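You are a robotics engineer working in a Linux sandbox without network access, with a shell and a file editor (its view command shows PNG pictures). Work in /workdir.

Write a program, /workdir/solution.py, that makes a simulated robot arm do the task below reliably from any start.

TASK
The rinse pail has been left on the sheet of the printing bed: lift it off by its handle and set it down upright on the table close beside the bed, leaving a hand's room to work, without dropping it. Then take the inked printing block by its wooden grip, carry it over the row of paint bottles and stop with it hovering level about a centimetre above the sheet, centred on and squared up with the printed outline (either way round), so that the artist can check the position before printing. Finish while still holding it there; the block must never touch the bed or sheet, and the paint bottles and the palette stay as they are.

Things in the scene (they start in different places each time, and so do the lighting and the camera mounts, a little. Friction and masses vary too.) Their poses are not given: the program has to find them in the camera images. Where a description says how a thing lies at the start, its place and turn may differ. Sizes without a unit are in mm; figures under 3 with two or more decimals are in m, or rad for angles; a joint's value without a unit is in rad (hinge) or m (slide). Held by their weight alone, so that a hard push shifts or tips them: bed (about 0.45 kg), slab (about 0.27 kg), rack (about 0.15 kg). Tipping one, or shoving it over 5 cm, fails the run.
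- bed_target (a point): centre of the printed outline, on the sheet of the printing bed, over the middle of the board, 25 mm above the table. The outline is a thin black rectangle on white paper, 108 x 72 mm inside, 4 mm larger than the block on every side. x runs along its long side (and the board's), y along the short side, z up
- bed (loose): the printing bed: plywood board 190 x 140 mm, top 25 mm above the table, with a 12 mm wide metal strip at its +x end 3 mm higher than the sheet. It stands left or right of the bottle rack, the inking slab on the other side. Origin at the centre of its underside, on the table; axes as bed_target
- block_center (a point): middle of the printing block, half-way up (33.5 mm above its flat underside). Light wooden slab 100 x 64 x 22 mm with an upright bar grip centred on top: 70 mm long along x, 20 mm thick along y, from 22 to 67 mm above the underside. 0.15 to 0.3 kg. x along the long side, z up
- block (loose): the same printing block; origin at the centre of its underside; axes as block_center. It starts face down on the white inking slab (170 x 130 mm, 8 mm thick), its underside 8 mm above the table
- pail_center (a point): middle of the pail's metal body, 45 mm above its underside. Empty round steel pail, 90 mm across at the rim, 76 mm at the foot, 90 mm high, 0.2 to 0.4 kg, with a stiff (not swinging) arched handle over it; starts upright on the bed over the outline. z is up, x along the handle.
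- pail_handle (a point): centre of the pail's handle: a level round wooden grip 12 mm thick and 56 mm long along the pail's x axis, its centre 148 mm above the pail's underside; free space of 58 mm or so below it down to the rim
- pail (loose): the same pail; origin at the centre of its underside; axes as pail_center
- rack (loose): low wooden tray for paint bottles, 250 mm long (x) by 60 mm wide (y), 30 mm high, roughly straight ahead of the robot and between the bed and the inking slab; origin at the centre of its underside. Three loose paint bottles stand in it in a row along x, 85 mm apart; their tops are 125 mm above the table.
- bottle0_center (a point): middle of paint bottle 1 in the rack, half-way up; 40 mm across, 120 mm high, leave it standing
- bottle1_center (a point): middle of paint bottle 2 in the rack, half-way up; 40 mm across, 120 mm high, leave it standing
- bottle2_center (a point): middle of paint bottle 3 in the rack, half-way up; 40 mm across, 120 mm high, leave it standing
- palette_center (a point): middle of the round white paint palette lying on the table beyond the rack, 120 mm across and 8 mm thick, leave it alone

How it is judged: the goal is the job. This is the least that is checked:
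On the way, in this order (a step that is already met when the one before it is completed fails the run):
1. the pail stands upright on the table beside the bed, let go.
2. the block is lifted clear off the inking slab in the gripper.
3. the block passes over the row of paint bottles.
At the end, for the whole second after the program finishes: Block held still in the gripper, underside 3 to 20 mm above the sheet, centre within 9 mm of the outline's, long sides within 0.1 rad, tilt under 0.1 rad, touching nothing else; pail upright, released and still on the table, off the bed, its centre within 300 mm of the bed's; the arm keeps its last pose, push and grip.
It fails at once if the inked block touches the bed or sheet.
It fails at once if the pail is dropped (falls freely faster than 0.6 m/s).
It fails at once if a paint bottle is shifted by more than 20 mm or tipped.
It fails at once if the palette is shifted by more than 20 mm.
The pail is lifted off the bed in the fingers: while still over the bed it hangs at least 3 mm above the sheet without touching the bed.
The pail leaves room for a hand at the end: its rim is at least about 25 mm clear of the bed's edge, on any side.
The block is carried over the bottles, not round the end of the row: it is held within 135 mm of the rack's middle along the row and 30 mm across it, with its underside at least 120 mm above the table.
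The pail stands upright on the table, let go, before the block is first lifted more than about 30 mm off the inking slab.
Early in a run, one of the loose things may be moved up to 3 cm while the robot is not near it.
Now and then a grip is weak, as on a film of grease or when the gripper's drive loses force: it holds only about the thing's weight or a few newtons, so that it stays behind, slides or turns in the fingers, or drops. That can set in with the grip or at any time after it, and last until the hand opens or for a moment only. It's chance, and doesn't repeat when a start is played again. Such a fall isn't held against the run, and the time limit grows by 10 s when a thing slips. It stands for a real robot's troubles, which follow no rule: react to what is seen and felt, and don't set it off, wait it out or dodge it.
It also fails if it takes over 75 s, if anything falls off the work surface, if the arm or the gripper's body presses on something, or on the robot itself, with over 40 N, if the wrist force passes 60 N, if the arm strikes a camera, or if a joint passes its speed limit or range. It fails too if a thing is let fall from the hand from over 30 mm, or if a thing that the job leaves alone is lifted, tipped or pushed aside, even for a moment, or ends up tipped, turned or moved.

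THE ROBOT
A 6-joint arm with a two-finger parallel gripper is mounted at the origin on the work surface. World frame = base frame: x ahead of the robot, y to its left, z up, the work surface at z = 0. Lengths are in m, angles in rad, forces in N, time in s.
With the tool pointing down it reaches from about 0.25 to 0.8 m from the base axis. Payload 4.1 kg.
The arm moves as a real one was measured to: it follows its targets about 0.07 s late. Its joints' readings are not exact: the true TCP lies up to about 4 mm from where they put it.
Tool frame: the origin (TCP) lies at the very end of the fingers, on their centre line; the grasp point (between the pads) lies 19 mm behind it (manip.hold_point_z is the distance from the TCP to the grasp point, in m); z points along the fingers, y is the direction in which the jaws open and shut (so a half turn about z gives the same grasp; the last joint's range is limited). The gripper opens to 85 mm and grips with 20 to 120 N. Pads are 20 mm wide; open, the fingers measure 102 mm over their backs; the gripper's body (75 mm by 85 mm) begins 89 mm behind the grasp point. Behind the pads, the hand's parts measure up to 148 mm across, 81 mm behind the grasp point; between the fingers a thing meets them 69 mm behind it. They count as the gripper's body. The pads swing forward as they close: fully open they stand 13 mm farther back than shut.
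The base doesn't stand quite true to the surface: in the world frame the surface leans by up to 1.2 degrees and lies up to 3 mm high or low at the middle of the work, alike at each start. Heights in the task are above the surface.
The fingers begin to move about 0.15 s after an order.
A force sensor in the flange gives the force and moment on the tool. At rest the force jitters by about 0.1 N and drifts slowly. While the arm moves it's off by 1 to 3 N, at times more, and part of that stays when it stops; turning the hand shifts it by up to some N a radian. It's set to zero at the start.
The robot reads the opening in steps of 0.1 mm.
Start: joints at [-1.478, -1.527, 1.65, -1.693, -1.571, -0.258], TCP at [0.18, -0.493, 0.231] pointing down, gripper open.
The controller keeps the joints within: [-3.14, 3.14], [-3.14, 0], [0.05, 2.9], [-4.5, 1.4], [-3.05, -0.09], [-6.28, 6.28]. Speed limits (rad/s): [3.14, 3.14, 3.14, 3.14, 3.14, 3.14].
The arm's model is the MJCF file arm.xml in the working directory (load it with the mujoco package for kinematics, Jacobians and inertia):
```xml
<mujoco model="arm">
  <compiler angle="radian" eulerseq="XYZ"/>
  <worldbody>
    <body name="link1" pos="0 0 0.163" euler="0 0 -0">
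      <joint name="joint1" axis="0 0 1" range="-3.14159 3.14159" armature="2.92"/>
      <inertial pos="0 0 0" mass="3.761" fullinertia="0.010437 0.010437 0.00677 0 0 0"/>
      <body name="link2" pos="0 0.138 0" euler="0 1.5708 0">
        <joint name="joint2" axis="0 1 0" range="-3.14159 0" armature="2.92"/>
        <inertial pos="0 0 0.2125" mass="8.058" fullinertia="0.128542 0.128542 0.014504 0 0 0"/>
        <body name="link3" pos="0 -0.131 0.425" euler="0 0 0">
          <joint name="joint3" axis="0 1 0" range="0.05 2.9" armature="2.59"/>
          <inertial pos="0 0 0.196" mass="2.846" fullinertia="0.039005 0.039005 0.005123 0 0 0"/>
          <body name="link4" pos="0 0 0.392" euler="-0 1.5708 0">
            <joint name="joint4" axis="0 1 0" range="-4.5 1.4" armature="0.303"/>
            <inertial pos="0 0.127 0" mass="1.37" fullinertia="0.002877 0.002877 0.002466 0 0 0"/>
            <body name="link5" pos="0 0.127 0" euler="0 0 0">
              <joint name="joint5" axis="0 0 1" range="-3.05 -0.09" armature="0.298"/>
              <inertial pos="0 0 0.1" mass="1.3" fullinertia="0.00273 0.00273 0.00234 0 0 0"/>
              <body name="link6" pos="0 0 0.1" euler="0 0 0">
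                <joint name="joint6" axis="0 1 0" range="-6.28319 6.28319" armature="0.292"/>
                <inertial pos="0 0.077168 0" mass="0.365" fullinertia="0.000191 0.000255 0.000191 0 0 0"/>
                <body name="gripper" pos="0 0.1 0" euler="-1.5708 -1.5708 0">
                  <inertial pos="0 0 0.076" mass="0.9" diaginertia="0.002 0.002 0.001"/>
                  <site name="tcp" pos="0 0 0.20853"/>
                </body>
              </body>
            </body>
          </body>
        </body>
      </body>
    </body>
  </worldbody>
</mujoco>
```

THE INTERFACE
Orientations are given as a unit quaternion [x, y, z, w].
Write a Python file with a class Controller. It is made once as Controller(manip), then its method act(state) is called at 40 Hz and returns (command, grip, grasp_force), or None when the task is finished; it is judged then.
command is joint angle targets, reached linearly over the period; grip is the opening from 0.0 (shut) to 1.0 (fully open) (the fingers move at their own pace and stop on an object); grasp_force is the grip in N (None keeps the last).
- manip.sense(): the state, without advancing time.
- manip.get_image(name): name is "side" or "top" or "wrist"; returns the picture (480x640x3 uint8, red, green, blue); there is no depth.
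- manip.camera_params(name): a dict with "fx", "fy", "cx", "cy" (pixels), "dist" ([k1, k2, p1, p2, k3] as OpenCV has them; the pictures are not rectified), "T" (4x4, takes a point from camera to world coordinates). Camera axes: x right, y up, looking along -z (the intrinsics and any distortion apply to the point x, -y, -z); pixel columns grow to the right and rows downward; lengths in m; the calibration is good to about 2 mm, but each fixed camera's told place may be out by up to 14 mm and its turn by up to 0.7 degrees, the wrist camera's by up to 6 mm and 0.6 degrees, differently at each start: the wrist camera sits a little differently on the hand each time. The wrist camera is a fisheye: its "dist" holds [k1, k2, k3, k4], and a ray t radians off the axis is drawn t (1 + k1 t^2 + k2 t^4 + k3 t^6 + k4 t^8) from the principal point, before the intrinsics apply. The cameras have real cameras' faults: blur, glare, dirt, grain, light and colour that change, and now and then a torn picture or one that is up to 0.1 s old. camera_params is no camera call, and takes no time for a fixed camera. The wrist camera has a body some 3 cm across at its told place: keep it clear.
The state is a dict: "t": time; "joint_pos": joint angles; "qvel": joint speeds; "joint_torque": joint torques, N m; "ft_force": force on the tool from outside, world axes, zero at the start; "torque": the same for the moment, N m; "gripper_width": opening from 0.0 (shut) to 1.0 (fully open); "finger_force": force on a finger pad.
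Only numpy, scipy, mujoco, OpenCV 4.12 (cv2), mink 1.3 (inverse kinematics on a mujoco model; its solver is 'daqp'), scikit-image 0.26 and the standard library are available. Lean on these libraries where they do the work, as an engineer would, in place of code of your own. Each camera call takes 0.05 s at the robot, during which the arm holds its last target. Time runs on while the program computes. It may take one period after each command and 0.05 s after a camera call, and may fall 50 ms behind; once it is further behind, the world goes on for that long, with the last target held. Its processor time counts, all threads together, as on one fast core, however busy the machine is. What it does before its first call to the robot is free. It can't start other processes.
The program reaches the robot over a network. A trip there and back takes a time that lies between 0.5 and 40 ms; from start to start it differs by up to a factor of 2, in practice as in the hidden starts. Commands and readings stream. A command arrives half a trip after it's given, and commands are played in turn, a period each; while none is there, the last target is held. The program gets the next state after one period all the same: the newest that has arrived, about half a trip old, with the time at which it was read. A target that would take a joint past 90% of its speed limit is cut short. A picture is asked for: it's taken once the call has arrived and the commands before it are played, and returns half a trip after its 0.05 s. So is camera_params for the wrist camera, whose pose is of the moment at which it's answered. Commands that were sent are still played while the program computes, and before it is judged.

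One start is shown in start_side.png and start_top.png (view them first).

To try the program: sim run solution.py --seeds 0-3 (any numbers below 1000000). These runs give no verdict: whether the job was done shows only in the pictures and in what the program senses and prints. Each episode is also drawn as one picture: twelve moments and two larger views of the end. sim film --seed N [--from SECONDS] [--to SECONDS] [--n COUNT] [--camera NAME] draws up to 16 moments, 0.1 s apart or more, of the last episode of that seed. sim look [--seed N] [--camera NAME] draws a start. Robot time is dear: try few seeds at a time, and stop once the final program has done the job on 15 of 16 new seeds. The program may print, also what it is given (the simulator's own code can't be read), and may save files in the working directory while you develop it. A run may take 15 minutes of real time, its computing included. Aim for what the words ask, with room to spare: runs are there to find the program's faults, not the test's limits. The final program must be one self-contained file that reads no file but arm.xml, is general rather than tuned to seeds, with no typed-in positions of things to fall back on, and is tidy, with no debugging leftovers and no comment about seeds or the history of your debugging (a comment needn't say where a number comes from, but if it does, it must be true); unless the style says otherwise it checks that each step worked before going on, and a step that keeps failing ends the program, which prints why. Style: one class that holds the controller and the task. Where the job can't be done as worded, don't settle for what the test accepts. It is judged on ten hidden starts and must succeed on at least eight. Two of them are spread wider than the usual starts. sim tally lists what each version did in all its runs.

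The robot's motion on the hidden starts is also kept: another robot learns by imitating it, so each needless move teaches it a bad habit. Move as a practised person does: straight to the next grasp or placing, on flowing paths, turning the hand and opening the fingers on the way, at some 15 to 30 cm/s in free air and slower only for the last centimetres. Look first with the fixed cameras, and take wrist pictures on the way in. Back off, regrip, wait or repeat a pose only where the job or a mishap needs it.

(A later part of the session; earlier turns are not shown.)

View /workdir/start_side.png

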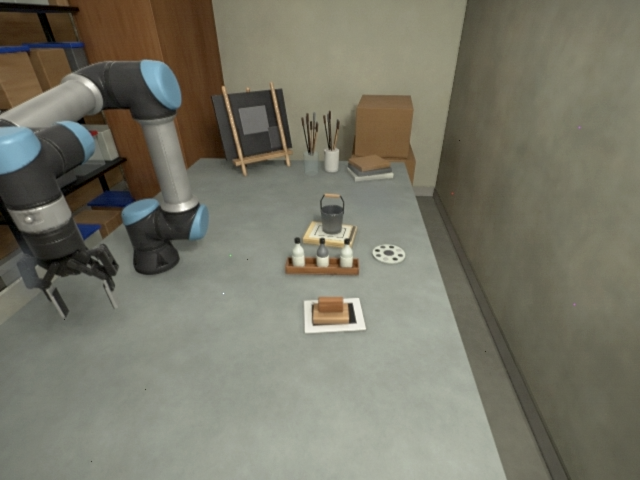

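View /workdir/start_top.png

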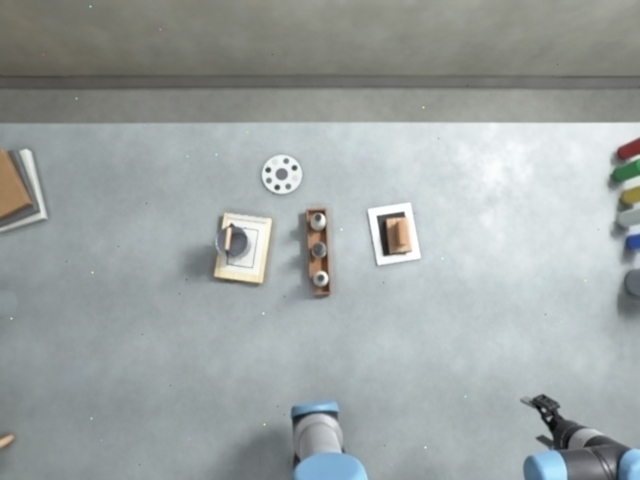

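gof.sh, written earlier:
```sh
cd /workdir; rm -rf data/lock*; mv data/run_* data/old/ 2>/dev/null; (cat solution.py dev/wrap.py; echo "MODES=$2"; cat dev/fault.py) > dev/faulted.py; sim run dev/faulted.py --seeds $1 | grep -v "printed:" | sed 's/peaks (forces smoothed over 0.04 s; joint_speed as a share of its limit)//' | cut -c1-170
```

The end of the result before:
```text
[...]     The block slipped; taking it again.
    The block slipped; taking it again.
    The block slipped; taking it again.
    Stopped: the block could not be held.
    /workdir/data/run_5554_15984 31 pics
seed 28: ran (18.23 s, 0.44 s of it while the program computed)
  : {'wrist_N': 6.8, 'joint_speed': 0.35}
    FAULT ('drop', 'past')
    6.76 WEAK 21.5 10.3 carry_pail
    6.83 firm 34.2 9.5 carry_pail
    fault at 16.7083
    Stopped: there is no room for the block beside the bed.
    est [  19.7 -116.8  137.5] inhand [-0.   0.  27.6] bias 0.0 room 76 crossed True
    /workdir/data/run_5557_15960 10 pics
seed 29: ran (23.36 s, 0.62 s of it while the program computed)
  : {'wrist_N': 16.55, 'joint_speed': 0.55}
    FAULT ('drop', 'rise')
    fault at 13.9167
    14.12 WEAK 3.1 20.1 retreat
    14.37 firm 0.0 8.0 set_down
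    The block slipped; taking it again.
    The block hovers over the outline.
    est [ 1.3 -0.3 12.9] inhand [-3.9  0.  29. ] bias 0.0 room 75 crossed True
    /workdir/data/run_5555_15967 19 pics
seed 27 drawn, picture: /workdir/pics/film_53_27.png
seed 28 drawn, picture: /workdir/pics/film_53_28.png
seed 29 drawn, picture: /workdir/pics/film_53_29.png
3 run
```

```bash
cd /workdir && cat solution.py
```

```bash
cd /workdir && ls data/*.txt; cat data/run_5554*.txt; cat data/run_5557*.txt; cat dev/gof.sh dev/wrap.py
```

View /workdir/pics/film_53_27.png

```text
"""Lift the rinse pail off the printing bed, then hold the inked block over the printed outline.

The top camera finds the things roughly. Wrist pictures taken on the way in then fix each pose
by fitting the thing's known edges. The task is written as generators that yield once a period.
"""
from collections import deque
from itertools import product
from types import SimpleNamespace

import cv2
import mink
import mujoco
import numpy as np
from scipy.interpolate import BSpline, CubicHermiteSpline
from scipy.spatial.transform import Rotation


def box(x, y, z):
    """Corners of a box, given its extent on each axis."""
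    return np.array(list(product(x, y, z)), float)


def plate(half_x, half_y, *heights):
    """Corners of a centred rectangle at each of the given heights."""
    return box((-half_x, half_x), (-half_y, half_y), heights)


def ring(radius, height, count=24):
    turn = np.linspace(0, 2 * np.pi, count, endpoint=False)
    return np.c_[radius * np.cos(turn), radius * np.sin(turn), np.full(count, height)]


def frame(position, yaw=0.0, pitch=0.0, roll=0.0):
    pose = np.eye(4)
    pose[:3, :3] = Rotation.from_euler("xyz", [roll, pitch, yaw]).as_matrix()
    pose[:3, 3] = position
    return pose


def apply(pose, points):
    return points @ pose[:3, :3].T + pose[:3, 3]


def nudge(pose, step):
    """Shift a pose by step[:3] and turn it about its own origin by step[3:]."""
    moved = pose.copy()
    moved[:3, :3] = Rotation.from_rotvec(step[3:]).as_matrix() @ pose[:3, :3]
    moved[:3, 3] += step[:3]
    return moved


def heading(pose):
    return np.arctan2(pose[1, 0], pose[0, 0])


def bearing(pose):
    return np.arctan2(pose[1, 3], pose[0, 3])


def either_way(yaw, near):
    """The yaw, give or take half turns, that lies closest to another."""
    return near + (yaw - near + np.pi / 2) % np.pi - np.pi / 2


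def gap_to(pose, half_size, points):
    """Distance in plan from points to a rectangle; negative inside it."""
    beyond = np.abs(apply(np.linalg.inv(pose), points)[..., :2]) - half_size
    return np.linalg.norm(np.maximum(beyond, 0), axis=-1) + np.minimum(beyond.max(-1), 0)


def spread(*sigmas):
    return np.diag(np.square(sigmas))


PERIOD = 0.025
OPENING = 0.085
APPROACH_OPENING = 0.056
CRUISE = 0.27
TRAVEL_HEIGHT = 0.22       # of the empty fingertips
CARRY_HEIGHT = 0.165       # of the block's underside
GATE = 0.065               # the hand comes this close above a grasp only once it has seen the thing
PAIL_LIFT = 0.02
HAND_ROOM = 0.075          # between the pail's rim and the bed
HOVER = 0.011
SHEET = 0.025
SLAB = 0.008
PAIL_RADIUS = 0.045
BED_HALF = (0.095, 0.07)
RACK_HALF = (0.125, 0.03)
ATTEMPTS = 5

HANDLE = np.vstack([ring(0.006, x, 12)[:, [2, 0, 1]] for x in (-0.028, 0.028)]) + [0, 0, 0.148]
PAIL_BODY = np.vstack([ring(0.038, 0), ring(0.046, 0.09)])
# The block's edges are rounded, so its silhouette lies a little below its top faces.
BLOCK_BASE = plate(0.05, 0.032, 0.001, 0.02)
BLOCK_GRIP = plate(0.035, 0.01, 0.022, 0.064)
# Silhouette of one open finger in the tool frame, as the wrist camera sees it.
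FINGER = np.array([[-0.0095, 0.0427, -0.055], [-0.0095, 0.0427, -0.013], [0.0095, 0.0427, -0.013],
                   [0.0095, 0.0493, -0.013], [0.0095, 0.0493, -0.042]])

# layers: how a thing looks from above, as (channel, height, weight, patches). A patch is
#   (x, half length, half width or None for a disc, value); the first one is the window.
# edges: (corners, kind of edge, own parts in front of it).
# support: the share of its edges, averaged over kinds and directions, that a picture must bear out.
# doubt: how far one picture's reading may differ from the last one's.
# grasp_height: of the fingertips above the thing's underside.
# end: a point on the grip's far end, which shows between the fingers.
# play: how far that end may seem to sink before it counts as a slip.
RACK = dict(
    name="rack",
    layers=[("warm", 0.025, 1.0, [(0, 0.145, 0.05, 0), (0, *RACK_HALF, 1)]
             + [(x, 0.02, None, 0.2) for x in (-0.085, 0, 0.085)])])
BED = dict(
    name="bed", support=0.3, doubt=0.0012,
    layers=[("warm", SHEET, 1.0, [(0, 0.115, 0.09, 0), (0, *BED_HALF, 1), (0, 0.075, 0.058, 0.2)])],
    edges=[(plate(0.0555, 0.0375, SHEET), "line", []), (plate(0.075, 0.058, SHEET), "paper", []),
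           (plate(*BED_HALF, 0, SHEET), "wood", [])])
PAIL = dict(
    name="pail", support=0.42, doubt=0.003, grasp_height=0.126, thickness=0.012, force=30.0,
    solids=[PAIL_BODY, HANDLE], end=(-0.028, 0, 0.152), play=0.009,
    layers=[("red", 0.148, 0.6, [(0, 0.04, 0.02, 0), (0, 0.028, 0.006, 1)]),
            ("light", 0.09, 0.4, [(0, 0.058, None, 0), (0, PAIL_RADIUS, None, -1)]),
            ("light", 0.142, 0.2, [(0, 0.048, 0.012, 0), (0, 0.042, 0.0025, -1), (0, 0.028, 0.006, 0.5)])],
    edges=[(HANDLE, "wood", []), (ring(0.0445, 0.09), "any", [HANDLE])])
BLOCK = dict(
    name="block", support=0.45, doubt=0.003, grasp_height=0.029, thickness=0.02, force=60.0,
    solids=[BLOCK_BASE, BLOCK_GRIP], end=(-0.034, 0, 0.0645), play=0.006,
    layers=[("warm", 0.022, 1.0, [(0, 0.07, 0.052, 0), (0, 0.05, 0.032, 1)])],
    edges=[(BLOCK_BASE, "wood", [BLOCK_GRIP]), (BLOCK_GRIP, "any", [])])


class Controller:
    """A stance is the hand's (x, y, z, yaw, pitch), fingers down; a pose is a 4x4 matrix."""

    def __init__(self, manip):
        cv2.setNumThreads(1)
        self.manip = manip
        model = mujoco.MjModel.from_xml_path("arm.xml")
        self.measured = mink.Configuration(model)
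        self.commanded = mink.Configuration(model)
        self.reach = mink.FrameTask("tcp", "site", position_cost=1.0, orientation_cost=1.0)
        self.smoothing = np.convolve(np.ones(9), np.ones(6)) / 54
        self.trail = deque(maxlen=len(self.smoothing))
        self.rack, self.bed, self.pail, self.block = (
            SimpleNamespace(**kind, pose=None, cov=None, sighted=False) for kind in (RACK, BED, PAIL, BLOCK))
        self.state = self.lead = self.lens = self.mount = self.overview = None
        self.opening, self.force = OPENING, PAIL["force"]
        self.held = self.in_hand = self.end_bias = None
        self.sunk, self.slid, self.crossed = 0.0, False, False
        self.script = self.run()

    def act(self, state):
        """Advance the task, smooth the path of its leading stance, and solve for the joints."""
        self.state = state
        try:
            next(self.script)
        except StopIteration:
            return None
        except RuntimeError as reason:
            print(f"Stopped: {reason}.")
            return None
        self.trail.append(self.lead.copy())
        self.reach.set_target(mink.SE3.from_matrix(self.pose_of(self.smoothing @ np.array(self.trail))))
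        for _ in range(2):
            self.commanded.integrate_inplace(mink.solve_ik(self.commanded, [self.reach], 1.0, "daqp", 1e-6), 1.0)
        return self.commanded.q.copy(), self.opening / OPENING, self.force

    # The task

    def run(self):
        self.commanded.update(self.state["joint_pos"])
        self.halt()
        self.survey()
        self.calibrate_wrist()
        yield from self.clear_pail()
        yield from self.present_block()

    def clear_pail(self):
        pail = self.pail
        for _ in range(ATTEMPTS):
            yield from self.pick(pail)
            if (yield from self.lift(pail, PAIL_LIFT)):
                spot = self.free_spot(pail.pose[:3, 3], PAIL_RADIUS, HAND_ROOM)
                yield from self.carry_pail(spot)
            else:
                yield from self.set_down(self.standing(pail), slipped=True)
            yield from self.look_after(pail)
            room = gap_to(self.bed.pose, BED_HALF, pail.pose[:3, 3]) - PAIL_RADIUS
            if 0.6 * HAND_ROOM < room < 2 * HAND_ROOM and pail.pose[2, 2] > 0.99:
                return
            print("The pail is not in its place yet; taking it again.")
        raise RuntimeError("the pail could not be set down beside the bed")

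    def carry_pail(self, spot):
        """Carry the pail low to its spot; if the grip weakens while it is well over the bed, put it back."""
        place = frame(spot, self.lead[3])
        goal = self.stance_for(place) + [0, 0, 0.012, 0, 0]
        corner = np.r_[goal[:2], self.lead[2]]
        before = corner + 0.03 * (self.lead[:3] - corner) / np.linalg.norm(self.lead[:3] - corner)
        firm = yield from self.glide(lambda: ([before, corner], goal), 0.2, 0.05, stop=self.weak)
        if not firm and gap_to(self.bed.pose, BED_HALF, self.lead[:3]) < -PAIL_RADIUS:
            place = frame([*self.lead[:2], self.bed.pose[2, 3] + SHEET], self.lead[3])
        elif not firm:
            goal[2] = self.lead[2]
            yield from self.glide(lambda: ([], goal), 0.2, 0.1, stop=self.lost)
        yield from self.set_down(place, slipped=not firm)

    def present_block(self):
        block = self.block
        for _ in range(ATTEMPTS):
            yield from self.pick(block)
            if (yield from self.lift(block, 0.035)):
                for _ in range(ATTEMPTS):
                    if (yield from self.carry_block()) and (yield from self.hover()):
                        return
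                    if not (yield from self.retreat()):
                        break
                else:
                    raise RuntimeError("the block keeps slipping")
            else:
                yield from self.set_down(block.pose, slipped=True)
            yield from self.look_after(block)
            print("The block slipped; taking it again.")
        raise RuntimeError("the block could not be held")

    def hover_stance(self):
        yaw = either_way(heading(self.bed.pose), self.lead[3])
        return self.stance_for(frame(apply(self.bed.pose, np.array([0, 0, SHEET + HOVER])), yaw))

    def carry_block(self):
        """Go over the bottles and down to the outline. False if the grip gives way."""
        if self.crossed:
            height, via = max(self.lead[2], self.hover_stance()[2] + 0.06), []
        else:
            height = self.bed.pose[2, 3] + CARRY_HEIGHT + self.in_hand[2, 3]
            along = apply(np.linalg.inv(self.rack.pose), (self.lead[:3] + self.bed.pose[:3, 3]) / 2)[0]
            over = [*apply(self.rack.pose, np.array([np.clip(along, -0.05, 0.05), 0, 0]))[:2], height]
            # A doubled corner is not rounded off, which matters when turning back over the row.
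            via = [over, over] if self.past_rack(self.lead[:3]) > 0 else [over]
        via.insert(0, [*self.lead[:2], height])

        def route():
            goal = self.hover_stance()
            return [*via, [*goal[:2], height]], goal

        def stop():
            self.note_crossing()
            return self.weak() or self.slid

        return (yield from self.glide(route, CRUISE, 0.04, (0.13, 0.03), self.look_at_bed, stop))

    def note_crossing(self):
        underside = apply(self.hand(), self.in_hand[:3, 3])
        self.crossed |= -0.005 < self.past_rack(underside) < 0.02 and underside[2] > 0.135 and not self.lost()

    def toward_bed(self):
        """The direction across the rack, from the slab's side to the bed's."""
        across = self.rack.pose[:3, 1]
        return across * np.sign(across @ (self.bed.pose[:3, 3] - self.rack.pose[:3, 3]))

    def past_rack(self, point):
        return self.toward_bed() @ (point - self.rack.pose[:3, 3])

    def look_at_bed(self):
        view = self.wrist_view()
        self.check_hold(view)
        return self.sight(self.bed, view)

    def hover(self):
        """Check the block against the outline at rest and trim. False if the grip gives way."""
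        for _ in range(2 * ATTEMPTS):
            yield from self.arrive(0.001, self.weak)
            seen = not self.weak() and self.look_at_bed()
            if self.weak() or self.slid:
                return False
            error = self.hover_stance() - self.lead
            if np.linalg.norm(error[:3]) > 0.003 or np.abs(error[3:]).max() > 0.025:
                yield from self.glide(lambda: ([], self.hover_stance()), 0.04, 0.04, stop=self.weak)
            elif seen:
                print("The block hovers over the outline.")
                return True
        raise RuntimeError("the block could not be lined up with the outline")

    def retreat(self):
        """After a slip, make for a place to rest the block. True if the grip proves sound on the way."""
        past = self.past_rack(self.lead[:3])
        if past < -0.04:
            place, via = self.block.pose, [self.lead[:3]]
        else:
            place = frame(self.free_spot(self.lead[:3], 0.06, 0.04), self.lead[3])
            onward = self.lead[:3] + max(0.1 - past, 0) * self.toward_bed()
            via = [[*onward[:2], max(self.lead[2], self.hover_stance()[2] + 0.03)]]
        goal = self.stance_for(place) + [0, 0, 0.025, 0, 0]
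        via.append([*goal[:2], via[0][2]])
        firm = deque([False], maxlen=3)

        def stop():
            self.note_crossing()
            firm.append(not self.weak() and not self.slid)
            if all(firm):
                self.slid = not self.check_hold(self.wrist_view(), forgive=True) or self.slid
                return not self.slid
            return self.lost()

        if not (yield from self.glide(lambda: (via, goal), CRUISE, 0.08, stop=stop)) and not self.lost():
            return True
        yield from self.set_down(place, slipped=True)
        return False

    def free_spot(self, start, radius, room):
        """The nearest clear place on the table that leaves the given room beside the bed."""
        bed = frame(self.bed.pose[:3, 3], heading(self.bed.pose))
        rim = ring(1.0, 0, 72)
        spots = rim * 0.2
        for _ in range(8):
            spots -= rim * (gap_to(np.eye(4), BED_HALF, spots) - radius - room)[:, None]
        spots = apply(bed, spots)
        distance = np.linalg.norm(spots[:, :2], axis=1)
        clear = (distance > 0.3) & (distance < 0.75) & (gap_to(self.rack.pose, RACK_HALF, spots) > radius + 0.07)
        if self.held is self.pail:
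            lane = np.linspace(self.rack.pose[:3, 3], bed[:3, 3], 10)
            clear &= np.linalg.norm(spots[:, None] - lane, axis=2).min(1) > 0.15
        else:
            clear &= np.linalg.norm(spots - self.pail.pose[:3, 3], axis=1) > 0.17
        if not clear.any():
            raise RuntimeError(f"there is no room for the {self.held.name} beside the bed")
        disc = np.vstack([ring(r, 0) for r in np.linspace(0, radius + 0.04, 12)])
        light = self.sample(self.overview, self.project(self.overview, spots[:, None] + disc)).mean(2)
        steps = np.abs(np.diff(light.reshape(len(spots), 12, -1), axis=1)) / (light.mean(1) + 15)[:, None, None]
        clutter = (steps > 0.1).mean((1, 2))
        cost = np.linalg.norm((spots - start)[:, :2], axis=1) + 3 * clutter
        return spots[np.argmin(np.where(clear, cost, np.inf))]

    # Picking and placing

    def pick(self, thing):
        """Fly in from wherever the hand is, looking on the way, and close on the thing's grip."""
< truncated lines 338-626 >
...- 0.05 * joints(moment, 1))
        return SimpleNamespace(image=image, lens=self.lens, pose=hand @ self.mount, hand=hand,
                               drift=hand @ np.linalg.inv(earlier))

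    def sight(self, thing, view, wide=False):
        """Update a thing's pose from a wrist picture, searching for it if tracking fails."""
        solids = [apply(view.hand, solid) for solid in self.hand_solids()]
        if self.held:
            solids += [apply(view.hand @ self.in_hand, solid) for solid in self.held.solids]
        elif thing is self.bed:
            solids += [apply(self.pail.pose, solid) for solid in self.pail.solids]
        # A picture may be old, which shifts everything along the hand's motion.
        drift = np.r_[apply(view.drift, thing.pose[:3, 3]) - thing.pose[:3, 3],
                      Rotation.from_matrix(view.drift[:3, :3]).as_rotvec()]
        noise = spread(0.0007, 0.0007, 0.001, 0.01, 0.01, 0.005) + np.outer(drift, drift)
        support, pose, cov = 0.0, None, None
        if thing.sighted:
            prior = thing.cov + spread(*[thing.doubt] * 3, 0.002, 0.002, 0.01)
            doubt = np.sqrt(np.trace((prior + noise)[:2, :2])) / np.linalg.norm((thing.pose - view.pose)[:3, 3])
            reach = int(np.clip(2.5 * doubt * view.lens["fx"], 8, 22))
            step, fit_cov, support = self.fit(view, thing.edges, thing.pose, prior + noise, solids, (reach, 7, 3))
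            gain = prior @ np.linalg.inv(prior + noise)
            pose, cov = nudge(thing.pose, gain @ step), prior - gain @ (prior + noise - fit_cov) @ gain.T
        if support < thing.support + 0.2:
            yaws = None if wide else heading(thing.pose) + np.linspace(-0.16, 0.16, 5)
            rack = [apply(self.rack.pose, plate(*np.add(RACK_HALF, 0.015), 0, 0.03))]
            _, match = self.search(view, thing, thing.pose[:3, 3], 0.2 if wide else 0.07, 0.003, yaws, solids + rack)
            on_bed = gap_to(self.bed.pose, BED_HALF, match[:3, 3]) < 0
            if thing is self.pail or (thing is self.block and on_bed):
                match = self.at_height(view, match, self.rest_height(match))
            for tilt, height in [(0.012, 0.005), (0.08, 0.015)][:1 + wide]:
                step, fit_cov, fit_support = self.fit(view, thing.edges, match,
                                                      spread(0.005, 0.005, height, tilt, tilt, 0.05), solids)
                if fit_support > support + 0.1:
                    support, pose, cov = fit_support, nudge(match, step), fit_cov + noise
        if support < thing.support:
            return False
        if thing is self.bed and not (thing.sighted or self.pail.sighted):
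            # The top camera's error is much the same for everything on the table.
            for other in (self.rack, self.pail, self.block):
                other.pose[:2, 3] += pose[:2, 3] - thing.pose[:2, 3]
        thing.pose, thing.cov, thing.sighted = pose, cov, True
        return True

    @staticmethod
    def at_height(view, pose, height):
        """Slide a pose along the camera's line of sight to another height."""
        ray = pose[:3, 3] - view.pose[:3, 3]
        return frame(pose[:3, 3] + ray * (height - pose[2, 3]) / ray[2], heading(pose))

    def hand_solids(self):
        """Rough shapes of the palm and fingers in the tool frame."""
        tip, inner = -0.013 * (self.width() / OPENING) ** 2, self.width() / 2
        solids = [box((-0.02, 0.02), (-0.09, 0.09), (-0.14, -0.123))]
        for side, (half, thick, back) in product((-1, 1), [(0.011, 0.008, 0), (0.011, 0.02, 0.052),
                                                           (0.017, 0.05, 0.075)]):
            solids.append(box((-half, half), (side * inner, side * (inner + thick)), (-0.125, tip - back)))
        return solids

    # Camera geometry

    @staticmethod
    def rays(view, points):
        """Where points fall on the picture plane of an ideal pinhole camera."""
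        local = (points - view.pose[:3, 3]) @ view.pose[:3, :3] * [1, -1, -1]
        return local[..., :2] / np.maximum(local[..., 2:], 1e-3)

    def project(self, view, points):
        lens, rays = view.lens, self.rays(view, points)
        radius = np.hypot(rays[..., :1], rays[..., 1:]) + 1e-9
        k = lens["dist"]
        if len(k) == 4:
            angle = np.arctan(radius)
            scale = angle * np.polyval([*k[::-1], 1], angle ** 2) / radius
        else:
            scale = np.polyval([k[4], k[1], k[0], 1], radius ** 2)
        return rays * scale * [lens["fx"], lens["fy"]] + [lens["cx"], lens["cy"]]

    @staticmethod
    def sample(view, pixels):
        return cv2.remap(view.image, pixels.astype(np.float32), None, cv2.INTER_LINEAR,
                         borderMode=cv2.BORDER_REPLICATE)

    # Template search in plan view

    def search(self, view, thing, centre, half, cell, yaws=None, solids=()):
        """Best match for a thing standing at centre's height within a square: its score and pose."""
        if yaws is None:
            yaws = np.linspace(-np.pi / 2, np.pi / 2, 24, endpoint=False)
        close_up = len(view.lens["dist"]) == 4
        margin = 0.06 if close_up else 0.0
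        offsets = np.arange(-round((half + margin) / cell), round((half + margin) / cell) + 1) * cell
        x, y = np.meshgrid(offsets, offsets)
        scores, covers = np.zeros((len(yaws), *x.shape), np.float32), self.covers(view, solids)
        for channel, height, weight, patches in thing.layers:
            points = np.dstack([x, y, np.full_like(x, height)]) + centre
            colour = self.sample(view, self.project(view, points))
            shown = self.uncovered(view, points, covers)
            logs = np.log(colour + 12)
            plan = {"warm": logs[..., 0] - logs[..., 2], "red": logs[..., 0] - logs[..., 1],
                    "light": logs[..., 1]}[channel]
            if close_up and channel != "light":
                plan = self.warmth(colour)
            plan = (plan - np.median(plan)) * shown
            directions = self.edge_directions(logs, 0.08) * shown if close_up else None
            for score, yaw in zip(scores, yaws):
                stencil, window = self.stencil(patches, yaw, cell)
                pattern = (stencil - (stencil * window).sum() / window.sum()) * window
                variance = self.correlate(plan ** 2, window) - self.correlate(plan, window) ** 2 / window.sum()
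                score += weight * self.correlate(plan, pattern / np.linalg.norm(pattern)) / np.sqrt(
                    np.maximum(variance, 0) + window.sum() * 0.03 ** 2)
                if close_up:
                    wanted = self.edge_directions(stencil[..., None], 0.3)
                    score += 2 * weight * sum(map(self.correlate, directions, wanted)) / np.hypot(*wanted).sum()
        scores[:, np.maximum(np.abs(x), np.abs(y)) > half] = -1
        turn, row, column = np.unravel_index(scores.argmax(), scores.shape)
        return scores.max(), frame(np.add(centre, [offsets[column], offsets[row], 0]), yaws[turn])

    @staticmethod
    def correlate(plan, kernel):
        return cv2.filter2D(plan, -1, kernel, borderType=cv2.BORDER_REPLICATE)

    @staticmethod
    def warmth(colour):
        """How much a colour leans to orange: near 0 for grey, near 1 for wood."""
        red, blue = colour[..., 0], colour[..., 2]
        return np.tanh(4 * (red - blue) / (red + blue + 60))

    @staticmethod
    def edge_directions(plan, faint):
        """Cosine and sine of twice the edge direction, fading out where the edge is faint."""
        dy, dx = np.gradient(plan, axis=(0, 1))
        xx, yy, xy = (dx * dx).mean(2), (dy * dy).mean(2), (dx * dy).mean(2)
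        strength = xx + yy + (faint / 2) ** 2
        return np.array([xx - yy, 2 * xy]) / strength

    @staticmethod
    def stencil(patches, yaw, cell):
        """Paint a layer's patches at a yaw; returns the painting and its window."""
        count = round(np.hypot(patches[0][1], patches[0][2] or 0) / cell)
        x, y = np.meshgrid(*[np.arange(-count, count + 1) * cell] * 2)
        along, across = x * np.cos(yaw) + y * np.sin(yaw), y * np.cos(yaw) - x * np.sin(yaw)
        painting, window = np.zeros_like(x), None
        for middle, length, width, value in patches:
            outside = (np.hypot(along - middle, across) - length if width is None
                       else np.maximum(np.abs(along - middle) - length, np.abs(across) - width))
            cover = np.clip(0.5 - outside / (1.5 * cell), 0, 1)
            painting += (value - painting) * cover
            window = cover if window is None else window
        return painting.astype(np.float32), window.astype(np.float32)

    # Edge fitting

    def fit(self, view, edges, pose, prior, solids, reaches=(12, 6, 3)):
        """Pull a model onto the picture's edges, looking the given numbers of pixels to each side.

        Returns the step from the given pose, its covariance, and the share of the visible
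        edges that the picture bears out.
        """
        step, stiffness = np.zeros(6), np.linalg.inv(prior)
        covers = self.covers(view, solids)
        for reach in reaches:
            now = nudge(pose, step)
            points, pixels, normals, kinds = self.contour(view, edges, now, covers)
            if len(points) < 30:
                return step, prior, 0.0
            offsets, clarity = self.edge_offsets(view, pixels, normals, kinds, reach)
            slope = ((self.project(view, points + 1e-4 * np.eye(3)[:, None]) - pixels) * normals).sum(2).T / 1e-4
            jacobian = np.c_[slope, np.cross(points - now[:3, 3], slope)]
            trust = clarity * np.where(kinds == "line", 1.0, 0.25)
            change = np.zeros(6)
            for scale in np.geomspace(reach, 1.0, 6):
                weights = trust / (1 + ((offsets - jacobian @ change) / scale) ** 2) ** 2
                information = jacobian.T * weights @ jacobian + stiffness
                change = np.linalg.solve(information, jacobian.T @ (weights * offsets) - stiffness @ step)
            step = step + change
        agree = (np.abs(offsets - jacobian @ change) < 1.3) & (clarity > 0.2)
        # Short ends count as much as long sides, or a model slid along its length would pass.
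        ends = np.abs(slope @ now[:3, 0]) > np.abs(slope @ now[:3, 1])
        groups = [(kinds == kind) & (ends == end) for kind in set(kinds) for end in (False, True)]
        return step, np.linalg.inv(information), np.mean([agree[group].mean() for group in groups if group.sum() > 4])

    def silhouette(self, view, corners):
        return corners[cv2.convexHull(self.rays(view, corners).astype(np.float32), returnPoints=False).ravel()]

    def covers(self, view, solids):
        """The half planes that bound each convex solid's silhouette, with a small margin."""
        bounds = []
        for solid in solids:
            hull = self.rays(view, self.silhouette(view, solid))
            sides = np.roll(hull, -1, axis=0) - hull
            outward = sides[:, ::-1] * [1, -1] / (np.linalg.norm(sides, axis=1, keepdims=True) + 1e-9)
            bounds.append((outward.T, (hull * outward).sum(1) + 0.008))
        return bounds

    def uncovered(self, view, points, covers):
        rays, free = self.rays(view, points), np.ones(points.shape[:-1], bool)
        for outward, limits in covers:
            free &= (rays @ outward > limits).any(-1)
        return free

    def contour(self, view, edges, pose, covers):
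        """Visible points along a model's edges: their places, pixels, outward normals and kinds."""
        points, tangents, kinds = [], [], []
        for corners, kind, in_front in edges:
            path = apply(pose, corners)
            if kind != "dark":
                path = self.silhouette(view, path)
                path = np.vstack([path, path[:1]])
            steps = np.diff(path, axis=0)
            run = np.r_[0, np.cumsum(np.linalg.norm(np.diff(self.project(view, path), axis=0), axis=1))]
            at = np.interp(np.arange(2, run[-1], max(4, run[-1] / 120)), run, np.arange(len(path)))
            side = np.minimum(at.astype(int), len(steps) - 1)
            along = path[side] + (at - side)[:, None] * steps[side]
            free = self.uncovered(view, along, covers + self.covers(view, [apply(pose, part) for part in in_front]))
            points.append(along[free])
            tangents.append(steps[side][free])
            kinds += [kind] * free.sum()
        points, tangents, kinds = np.vstack(points), np.vstack(tangents), np.array(kinds)
        pixels = self.project(view, points)
        normals = (self.project(view, points + 0.01 * tangents) - pixels)[:, ::-1] * [1, -1]
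        normals /= np.linalg.norm(normals, axis=1, keepdims=True) + 1e-12
        seen = ((pixels > 8) & (pixels < np.array(view.image.shape[1::-1]) - 8)).all(1)
        return points[seen], pixels[seen], normals[seen], kinds[seen]

    def edge_offsets(self, view, pixels, normals, kinds, reach):
        """How far out along each normal the picture shows its edge, and how clearly (0 to 1)."""
        offsets = np.arange(-reach - 5, reach + 6)
        across = pixels[:, None] + offsets[:, None] * normals[:, None]
        sideways = (normals[:, ::-1] * [1, -1])[:, None]
        colour = sum(self.sample(view, across + shift * sideways) for shift in (-1.3, 0, 1.3)) / 3
        light, warmth = colour.mean(2), self.warmth(colour)
        change = colour[:, 5:-3] - colour[:, 3:-5]
        contrast = np.linalg.norm(change, axis=2) / 1.5
        # Colour is blurred more than brightness, so its steps are taken over a wider span.
        cooling, paling = (((value[:, 1:-7] + value[:, 2:-6] - value[:, 6:-2] - value[:, 7:-1]) / 2)
                           for value in (warmth, colour[..., 0] - colour[..., 2]))
        wood_step = contrast + 0.6 * np.abs(paling)
        dip = np.minimum(light[:, 8:], light[:, :-8]) - (light[:, 3:-5] + 2 * light[:, 4:-4] + light[:, 5:-3]) / 4
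        responses = {"dark": change.mean(2), "line": dip, "any": contrast,
                     "wood": wood_step * np.clip(0.04 + cooling / 0.12, 0, 1),
                     "paper": wood_step * np.clip(0.04 - cooling / 0.12, 0, 1)}
        response = np.select([(kinds == kind)[:, None] for kind in responses], list(responses.values()))
        grain = np.percentile(contrast, 20) + 0.005 * light.mean() + 0.5
        offsets, middle = offsets[5:-5], response[:, 1:-1]
        peaks = (middle >= response[:, :-2]) & (middle > response[:, 2:])
        best = np.argmax(middle * peaks * (1 - 0.5 * (offsets / reach) ** 2), axis=1)
        rows = np.arange(len(best))
        before, top, after = (response[rows, best + i] for i in range(3))
        fraction = np.clip(0.5 * (after - before) / np.maximum(2 * top - before - after, 1e-6), -0.5, 0.5)
        return offsets[best] + fraction, np.clip((top / grain - 1.5) / 3, 0, 1) * peaks[rows, best]
```

```text
data/run_5554_15984.txt
data/run_5555_15967.txt
data/run_5557_15960.txt
0.00 survey S0.86 S0.92 S0.56 S0.65 [525. -42.   0.] [ 573.  -274.   -13.1] [ 582.  -271.    26.2] [561.  162.  -13.1]
0.00 > pick [ 180.4 -493.   231.1]
2.27 p0 bed True S1.88 0.87 [ 570.2 -275.7    2.7] [-0.1  0.3 -9.9] hand [ 529.  -300.4  255.5] v 0.24
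2.27 p0 pail True S2.11 0.75 [ 574.1 -270.1   22.3] [-0.3  1.7 24.7] hand [ 529.  -300.4  255.5] v 0.24
2.96 p1 bed True 0.90 [ 569.3 -275.7    2.6] [ -0.8   0.2 -10.2] hand [ 573.6 -267.7  211.3] v 0.12
2.96 p1 pail True 0.83 [ 573.5 -272.    22.2] [-0.6  2.4 24.1] hand [ 573.6 -267.7  211.3] v 0.12
3.65 p2 bed True 0.94 [ 569.  -275.2    0.9] [ -1.2   0.2 -10.2] hand [ 572.6 -268.5  155.3] v 0.03
3.65 p2 pail True 0.74 [ 573.4 -271.8   22.2] [-0.9  2.7 23.4] hand [ 572.6 -268.5  155.3] v 0.03
4.05 > lift [ 572.2 -267.9  152. ]
4.49 p3 hold 1.3mm  [  0.4   0.  126. ]
4.49 > carry_pail [ 572.1 -268.   169.2]
6.02 > set_down [ 549.2 -462.9  153.1]
7.09 > look_after [ 549.1 -464.1  129.2]
7.17 p4 pail True 0.84 [ 549.4 -466.    -3.2] [-0.6  0.8 23.5] hand [ 549.2 -464.1  129.2] v 0.0
7.17 > pick [ 549.2 -464.1  129.2]
9.86 p5 block True S2.24 0.71 [564.1 170.4   3.9] [-0.   0.4  8.1] hand [557.8 123.2 171.7] v 0.25
10.45 p6 block True 0.70 [563.4 170.6   3.7] [ 0.4 -1.1  7.1] hand [564.1 170.6  91.5] v 0.12
11.15 p7 block True 0.63 S1.70 0.73 [563.1 170.5   3.3] [-0.5  1.1  7.4] hand [563.5 170.1  34.2] v 0.03
11.50 > lift [563.2 171.   32.7]
11.94 p8 hold -1.4mm  [ 0.2  0.  27.6]
11.94 > carry_block [562.9 171.1  55.1]
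13.69 > retreat [ 567.1 -154.   192.9]
13.69 WEAK 45.6 18.4
13.97 > set_down [ 553.  -212.9  183.7]
13.97 firm 0.0 6.9
14.42 > look_after [ 493.4 -218.7  182.6]
14.48 p9 block False S1.01 0.28 [ 553.2 -212.9    0.9] [ 0.  -0.  -9.8] hand [ 493.4 -218.7  182.6] v 0.0
14.48 > find [ 493.4 -218.7  182.5]
14.56 p10 block False S1.01 0.28 [ 553.2 -212.9    0.9] [ 0.  -0.  -9.8] hand [ 493.4 -218.7  182.5] v 0.0
15.20 p11 block False S1.58 0.23 0.38 [ 553.2 -212.9    0.9] [ 0.  -0.  -9.8] hand [ 493.6 -218.8  218.9] v 0.03
16.73 p12 block True S1.41 0.30 0.45 [ 595.  -108.4   31.6] [ -5.7   1.1 -20.5] hand [ 592.4 -113.7  220. ] v 0.03
16.73 > pick [ 593.  -113.1  220. ]
18.68 p13 block False 0.27 S1.12 0.38 [ 595.  -108.4   31.6] [ -5.7   1.1 -20.5] hand [ 592.2 -107.9   62.7] v 0.03
19.13 > lift [ 592.8 -108.2   61.5]
19.13 > set_down [ 592.8 -108.2   61.5]
19.56 > look_after [ 592.3 -107.9   60.7]
19.62 p14 block False S1.07 0.45 [ 595.6 -108.8   31.6] [  0.   -0.  -20.5] hand [ 592.3 -107.9   60.6] v 0.0
19.62 > find [ 592.3 -107.9   60.6]
19.70 p15 block True S1.17 0.48 [ 594.3 -101.6   31.7] [  0.4   2.2 -17.5] hand [ 592.3 -107.9   60.6] v 0.0
19.70 > pick [ 592.3 -107.9   60.6]
20.09 p16 block False 0.39 S1.10 0.37 [ 594.3 -101.6   31.7] [  0.4   2.2 -17.5] hand [ 593.8 -102.9   60.7] v 0.03
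20.52 > lift [ 595.  -101.    61.6]
20.52 > set_down [ 595.  -101.    61.6]
20.92 > look_after [ 594.5 -100.6   60.7]
20.98 p17 block False S0.97 0.40 [ 595.1 -101.    31.7] [  0.   -0.  -17.5] hand [ 594.5 -100.6   60.7] v 0.0
20.98 > find [ 594.5 -100.6   60.7]
21.06 p18 block False S1.07 0.40 [ 595.1 -101.    31.7] [  0.   -0.  -17.5] hand [ 594.5 -100.6   60.7] v 0.0
22.32 p19 block False S1.32 0.41 0.40 [ 595.1 -101.    31.7] [  0.   -0.  -17.5] hand [ 594.6 -100.6  218.9] v 0.03
23.42 p20 block True S1.24 0.46 0.55 [595.5 -90.8  39.2] [  0.    1.  -14.5] hand [579.3 -45.7 220.1] v 0.02
23.42 > pick [579.1 -45.1 220.1]
24.09 p21 block True 0.51 S1.26 0.52 [596.6 -93.8  45.6] [  0.   2. -15.] hand [590.4 -75.5 209.1] v 0.2
24.68 p22 block False 0.40 S1.19 0.39 [596.6 -93.8  45.6] [  0.   2. -15.] hand [596.6 -92.9 132.8] v 0.12
25.38 p23 block False 0.35 S0.99 0.35 [596.6 -93.8  45.6] [  0.   2. -15.] hand [596.6 -92.8  76. ] v 0.03
25.78 > lift [596.7 -92.9  74.6]
25.78 > set_down [596.7 -92.9  74.6]
26.23 > look_after [596.7 -92.9  74.6]
26.30 p24 block False S0.89 0.29 [596.8 -92.9  45.6] [  0.  -0. -15.] hand [596.7 -92.9  74.6] v 0.0
26.30 > find [596.7 -92.9  74.6]
26.37 p25 block False S0.94 0.40 [596.8 -92.9  45.6] [  0.  -0. -15.] hand [596.7 -92.9  74.6] v 0.0
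27.57 p26 block True S1.27 0.46 0.50 [597.2 -96.   48.8] [  0.4   1.7 -14.7] hand [596.8 -92.9 219. ] v 0.03
27.57 > pick [596.8 -92.9 219.8]
29.41 p27 block False 0.34 S1.01 0.44 [597.2 -96.   48.8] [  0.4   1.7 -14.7] hand [597.3 -95.1  79.3] v 0.03
29.81 > lift [597.4 -95.1  77.8]
29.81 > set_down [597.4 -95.1  77.8]
30.26 > look_after [597.4 -95.2  77.8]
30.32 p28 block False S0.91 0.41 [597.3 -95.1  48.8] [  0.   -0.  -14.7] hand [597.4 -95.2  77.8] v 0.0
30.32 > find [597.4 -95.2  77.8]
30.40 p29 block False S1.01 0.40 [597.3 -95.1  48.8] [  0.   -0.  -14.7] hand [597.4 -95.2  77.8] v 0.0
31.59 p30 block True S1.25 0.46 0.38 [597.4 -96.3  50. ] [  0.5   1.7 -14.9] hand [597.5 -95.2 219.2] v 0.02
31.59 end
0.00 survey S0.83 S0.90 S0.59 S0.59 [525.  126.  -13.1] [557.6 361.9 -26.2] [536.6 370.9 -26.2] [ 507.  -120.    39.3]
0.00 > pick [ 180.4 -493.   231.1]
4.01 p0 bed True S1.26 0.90 [579.6 354.2  -4. ] [ -0.2   0.5 -27.3] hand [510.7 307.8 248.5] v 0.24
4.01 p0 pail True S1.81 0.72 [549.6 362.5  15.3] [ -0.1  -0.1 -19.7] hand [510.7 307.8 248.5] v 0.24
4.71 p1 bed True 0.99 [578.7 352.9  -4.1] [ -0.9   1.1 -27.7] hand [549.3 361.9 204.6] v 0.12
4.71 p1 pail True 0.88 [548.2 358.6  15.4] [ -0.6   1.1 -21.1] hand [549.3 361.9 204.6] v 0.12
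5.41 p2 bed True 0.99 [578.1 353.2  -5.2] [ -1.2   1.5 -27.8] hand [547.3 360.2 148.6] v 0.03
5.41 p2 pail True 0.86 [548.4 358.9  15.2] [ -1.2   1.5 -21.4] hand [547.3 360.2 148.6] v 0.03
5.81 > lift [546.8 361.  145.9]
6.26 p3 hold -2.3mm  [  2.2   0.  126. ]
6.26 > carry_pail [546.7 361.  163.2]
6.76 WEAK 21.5 10.3
6.83 firm 34.2 9.5
7.36 > set_down [410.  451.5 165.6]
7.44 p4 hold none 2.4mm 0.85 0.82  [  2.2   0.  126. ]
10.12 > look_after [385. 468. 123.]
10.20 p5 pail True 0.84 [386.6 468.4  -8.9] [ -0.9  -0.  -21.7] hand [385.  468.  123.1] v 0.0
10.20 > pick [385. 468. 123.]
12.88 p6 block True S1.82 0.68 [ 517.7 -135.8    9. ] [-0.3  0.2 48.2] hand [520.7 -93.3 170.8] v 0.24
13.47 p7 block True 0.83 [ 516.9 -136.1    5.9] [-0.7  1.6 49.4] hand [ 517.5 -135.7   96.2] v 0.12
14.21 p8 block True 0.81 [ 515.8 -135.5    7.6] [-0.7  1.5 49.2] hand [ 516.5 -135.3   36.1] v 0.02
14.56 > lift [ 515.8 -135.    36.6]
15.01 p9 hold -1.4mm  [-0.   0.  27.6]
15.01 > carry_block [ 515.5 -134.8   59.4]
16.91 > retreat [563.1 237.9 186.5]
16.91 end
cd /workdir; rm -rf data/lock*; mv data/run_* data/old/ 2>/dev/null; (cat solution.py dev/wrap.py; echo "MODES=$2"; cat dev/fault.py) > dev/faulted.py; sim run dev/faulted.py --seeds $1 | grep -v "printed:" | sed 's/peaks (forces smoothed over 0.04 s; joint_speed as a share of its limit)//' | cut -c1-170

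import pickle as _pk, os as _os, time as _tm, traceback as _tb
np.set_printoptions(precision=1, suppress=True, linewidth=200)
_Base = Controller
class Controller(_Base):
    def __init__(s, m):
        super().__init__(m); s.log=[]; s.pics=[]; s.tag=''; s.Q=[]; s.ev=[]; s.wk=False
    def say(s,*a):
        s.ev.append(' '.join([f"{s.state['t']:.2f}",*map(str,a)]))
    def act(s, st):
        try: r = super().act(st)
        except Exception: print(_tb.format_exc()); r=None
        if r is not None:
            s.log.append((st, s.smoothing@np.array(s.trail), s.tag, s.opening/.085))
            w = s.held is not None and s.tag!='pick' and s.weak()
            if w!=s.wk: s.wk=w; s.say('WEAK' if w else 'firm', round(st['finger_force'],1), round(s.width()*1e3,1)); print(s.ev[-1], s.tag)
        else:
            s.say('end')
            fin={}
            if s.held is s.block:
                B=s.hand()@s.in_hand; E=np.linalg.inv(s.bed.pose)@B
                print('est', E[:3,3]*1e3-[0,0,25], 'inhand', s.in_hand[:3,3]*1e3,'bias',round((s.end_bias or 0)*1e3,1),'room',round((gap_to(s.bed.pose,BED_HALF,s.pail.pose[:3,3])-.045)*1e3),'crossed',s.crossed)
            n=f'/workdir/data/run_{_os.getpid()}_{int(_tm.time())%100000}'
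            _pk.dump(dict(log=s.log,pics=s.pics,mount=s.mount,wp=s.lens,top=s.overview.image.astype(np.uint8) if s.overview else None),open(n+'.pkl','wb'));open(n+'.txt','w').write('\n'.join(s.ev)+'\n');print(n,len(s.pics),'pics')
        return r
    def fit(s,*a):
        r=super().fit(*a); s.Q.append(f'{r[2]:.2f}'); s.last=r[0]; return r
    def search(s,*a):
        r=super().search(*a); s.Q.append(f'S{r[0]:.2f}'); return r
    def wrist_view(s):
        b=s.state; v=super().wrist_view(); s.pics.append(dict(img=v.image.clip(0,255).astype(np.uint8),before=b,after=s.state,T=v.hand,tag=s.tag,drift=v.drift,in_hand=None if s.in_hand is None else s.in_hand.copy(),in_view=None if s.in_hand is None else s.in_hand.copy(),bias=s.end_bias,poses={x.name:x.pose for x in (s.bed,s.pail,s.block)})); return v
    def sight(s,th,v,**k):
        s.Q=[]; r=super().sight(th,v,**k); s.say(f'p{len(s.pics)-1}',th.name,r,*s.Q,th.pose[:3,3]*1e3,np.r_[th.pose[:2,2],heading(th.pose)]*100,'hand',v.hand[:3,3]*1e3,'v',round(np.linalg.norm((v.drift@v.hand-v.hand)[:3,3])/.05,2)); return r
    def check_hold(s,v,**k):
        s.Q=[]; r=super().check_hold(v,**k); s.say(f'p{len(s.pics)-1}','hold',*s.Q,'slid' if s.slid else '',s.in_hand[:3,3]*1e3)
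        if s.slid: print(s.ev[-1])
        return r
    def end_drop(s,*a):
        r=super().end_drop(*a); s.Q.append('none' if r is None else f'{(r-(s.end_bias or 0))*1e3:.1f}mm'); return r
    def survey(s):
        s.Q=[]
        super().survey(); s.say('survey',*s.Q,*[np.r_[x.pose[:2,3]*1e3,heading(x.pose)*100] for x in (s.rack,s.bed,s.pail,s.block)])
def _w(n):
    def f(s,*a,**k):
        s.tag=n; s.say('>',n,s.hand()[:3,3]*1e3); r=yield from getattr(_Base,n)(s,*a,**k); return r
    setattr(Controller,n,f)
for _n in 'pick lift carry_pail set_down look_after find carry_block hover retreat'.split(): _w(_n)
```

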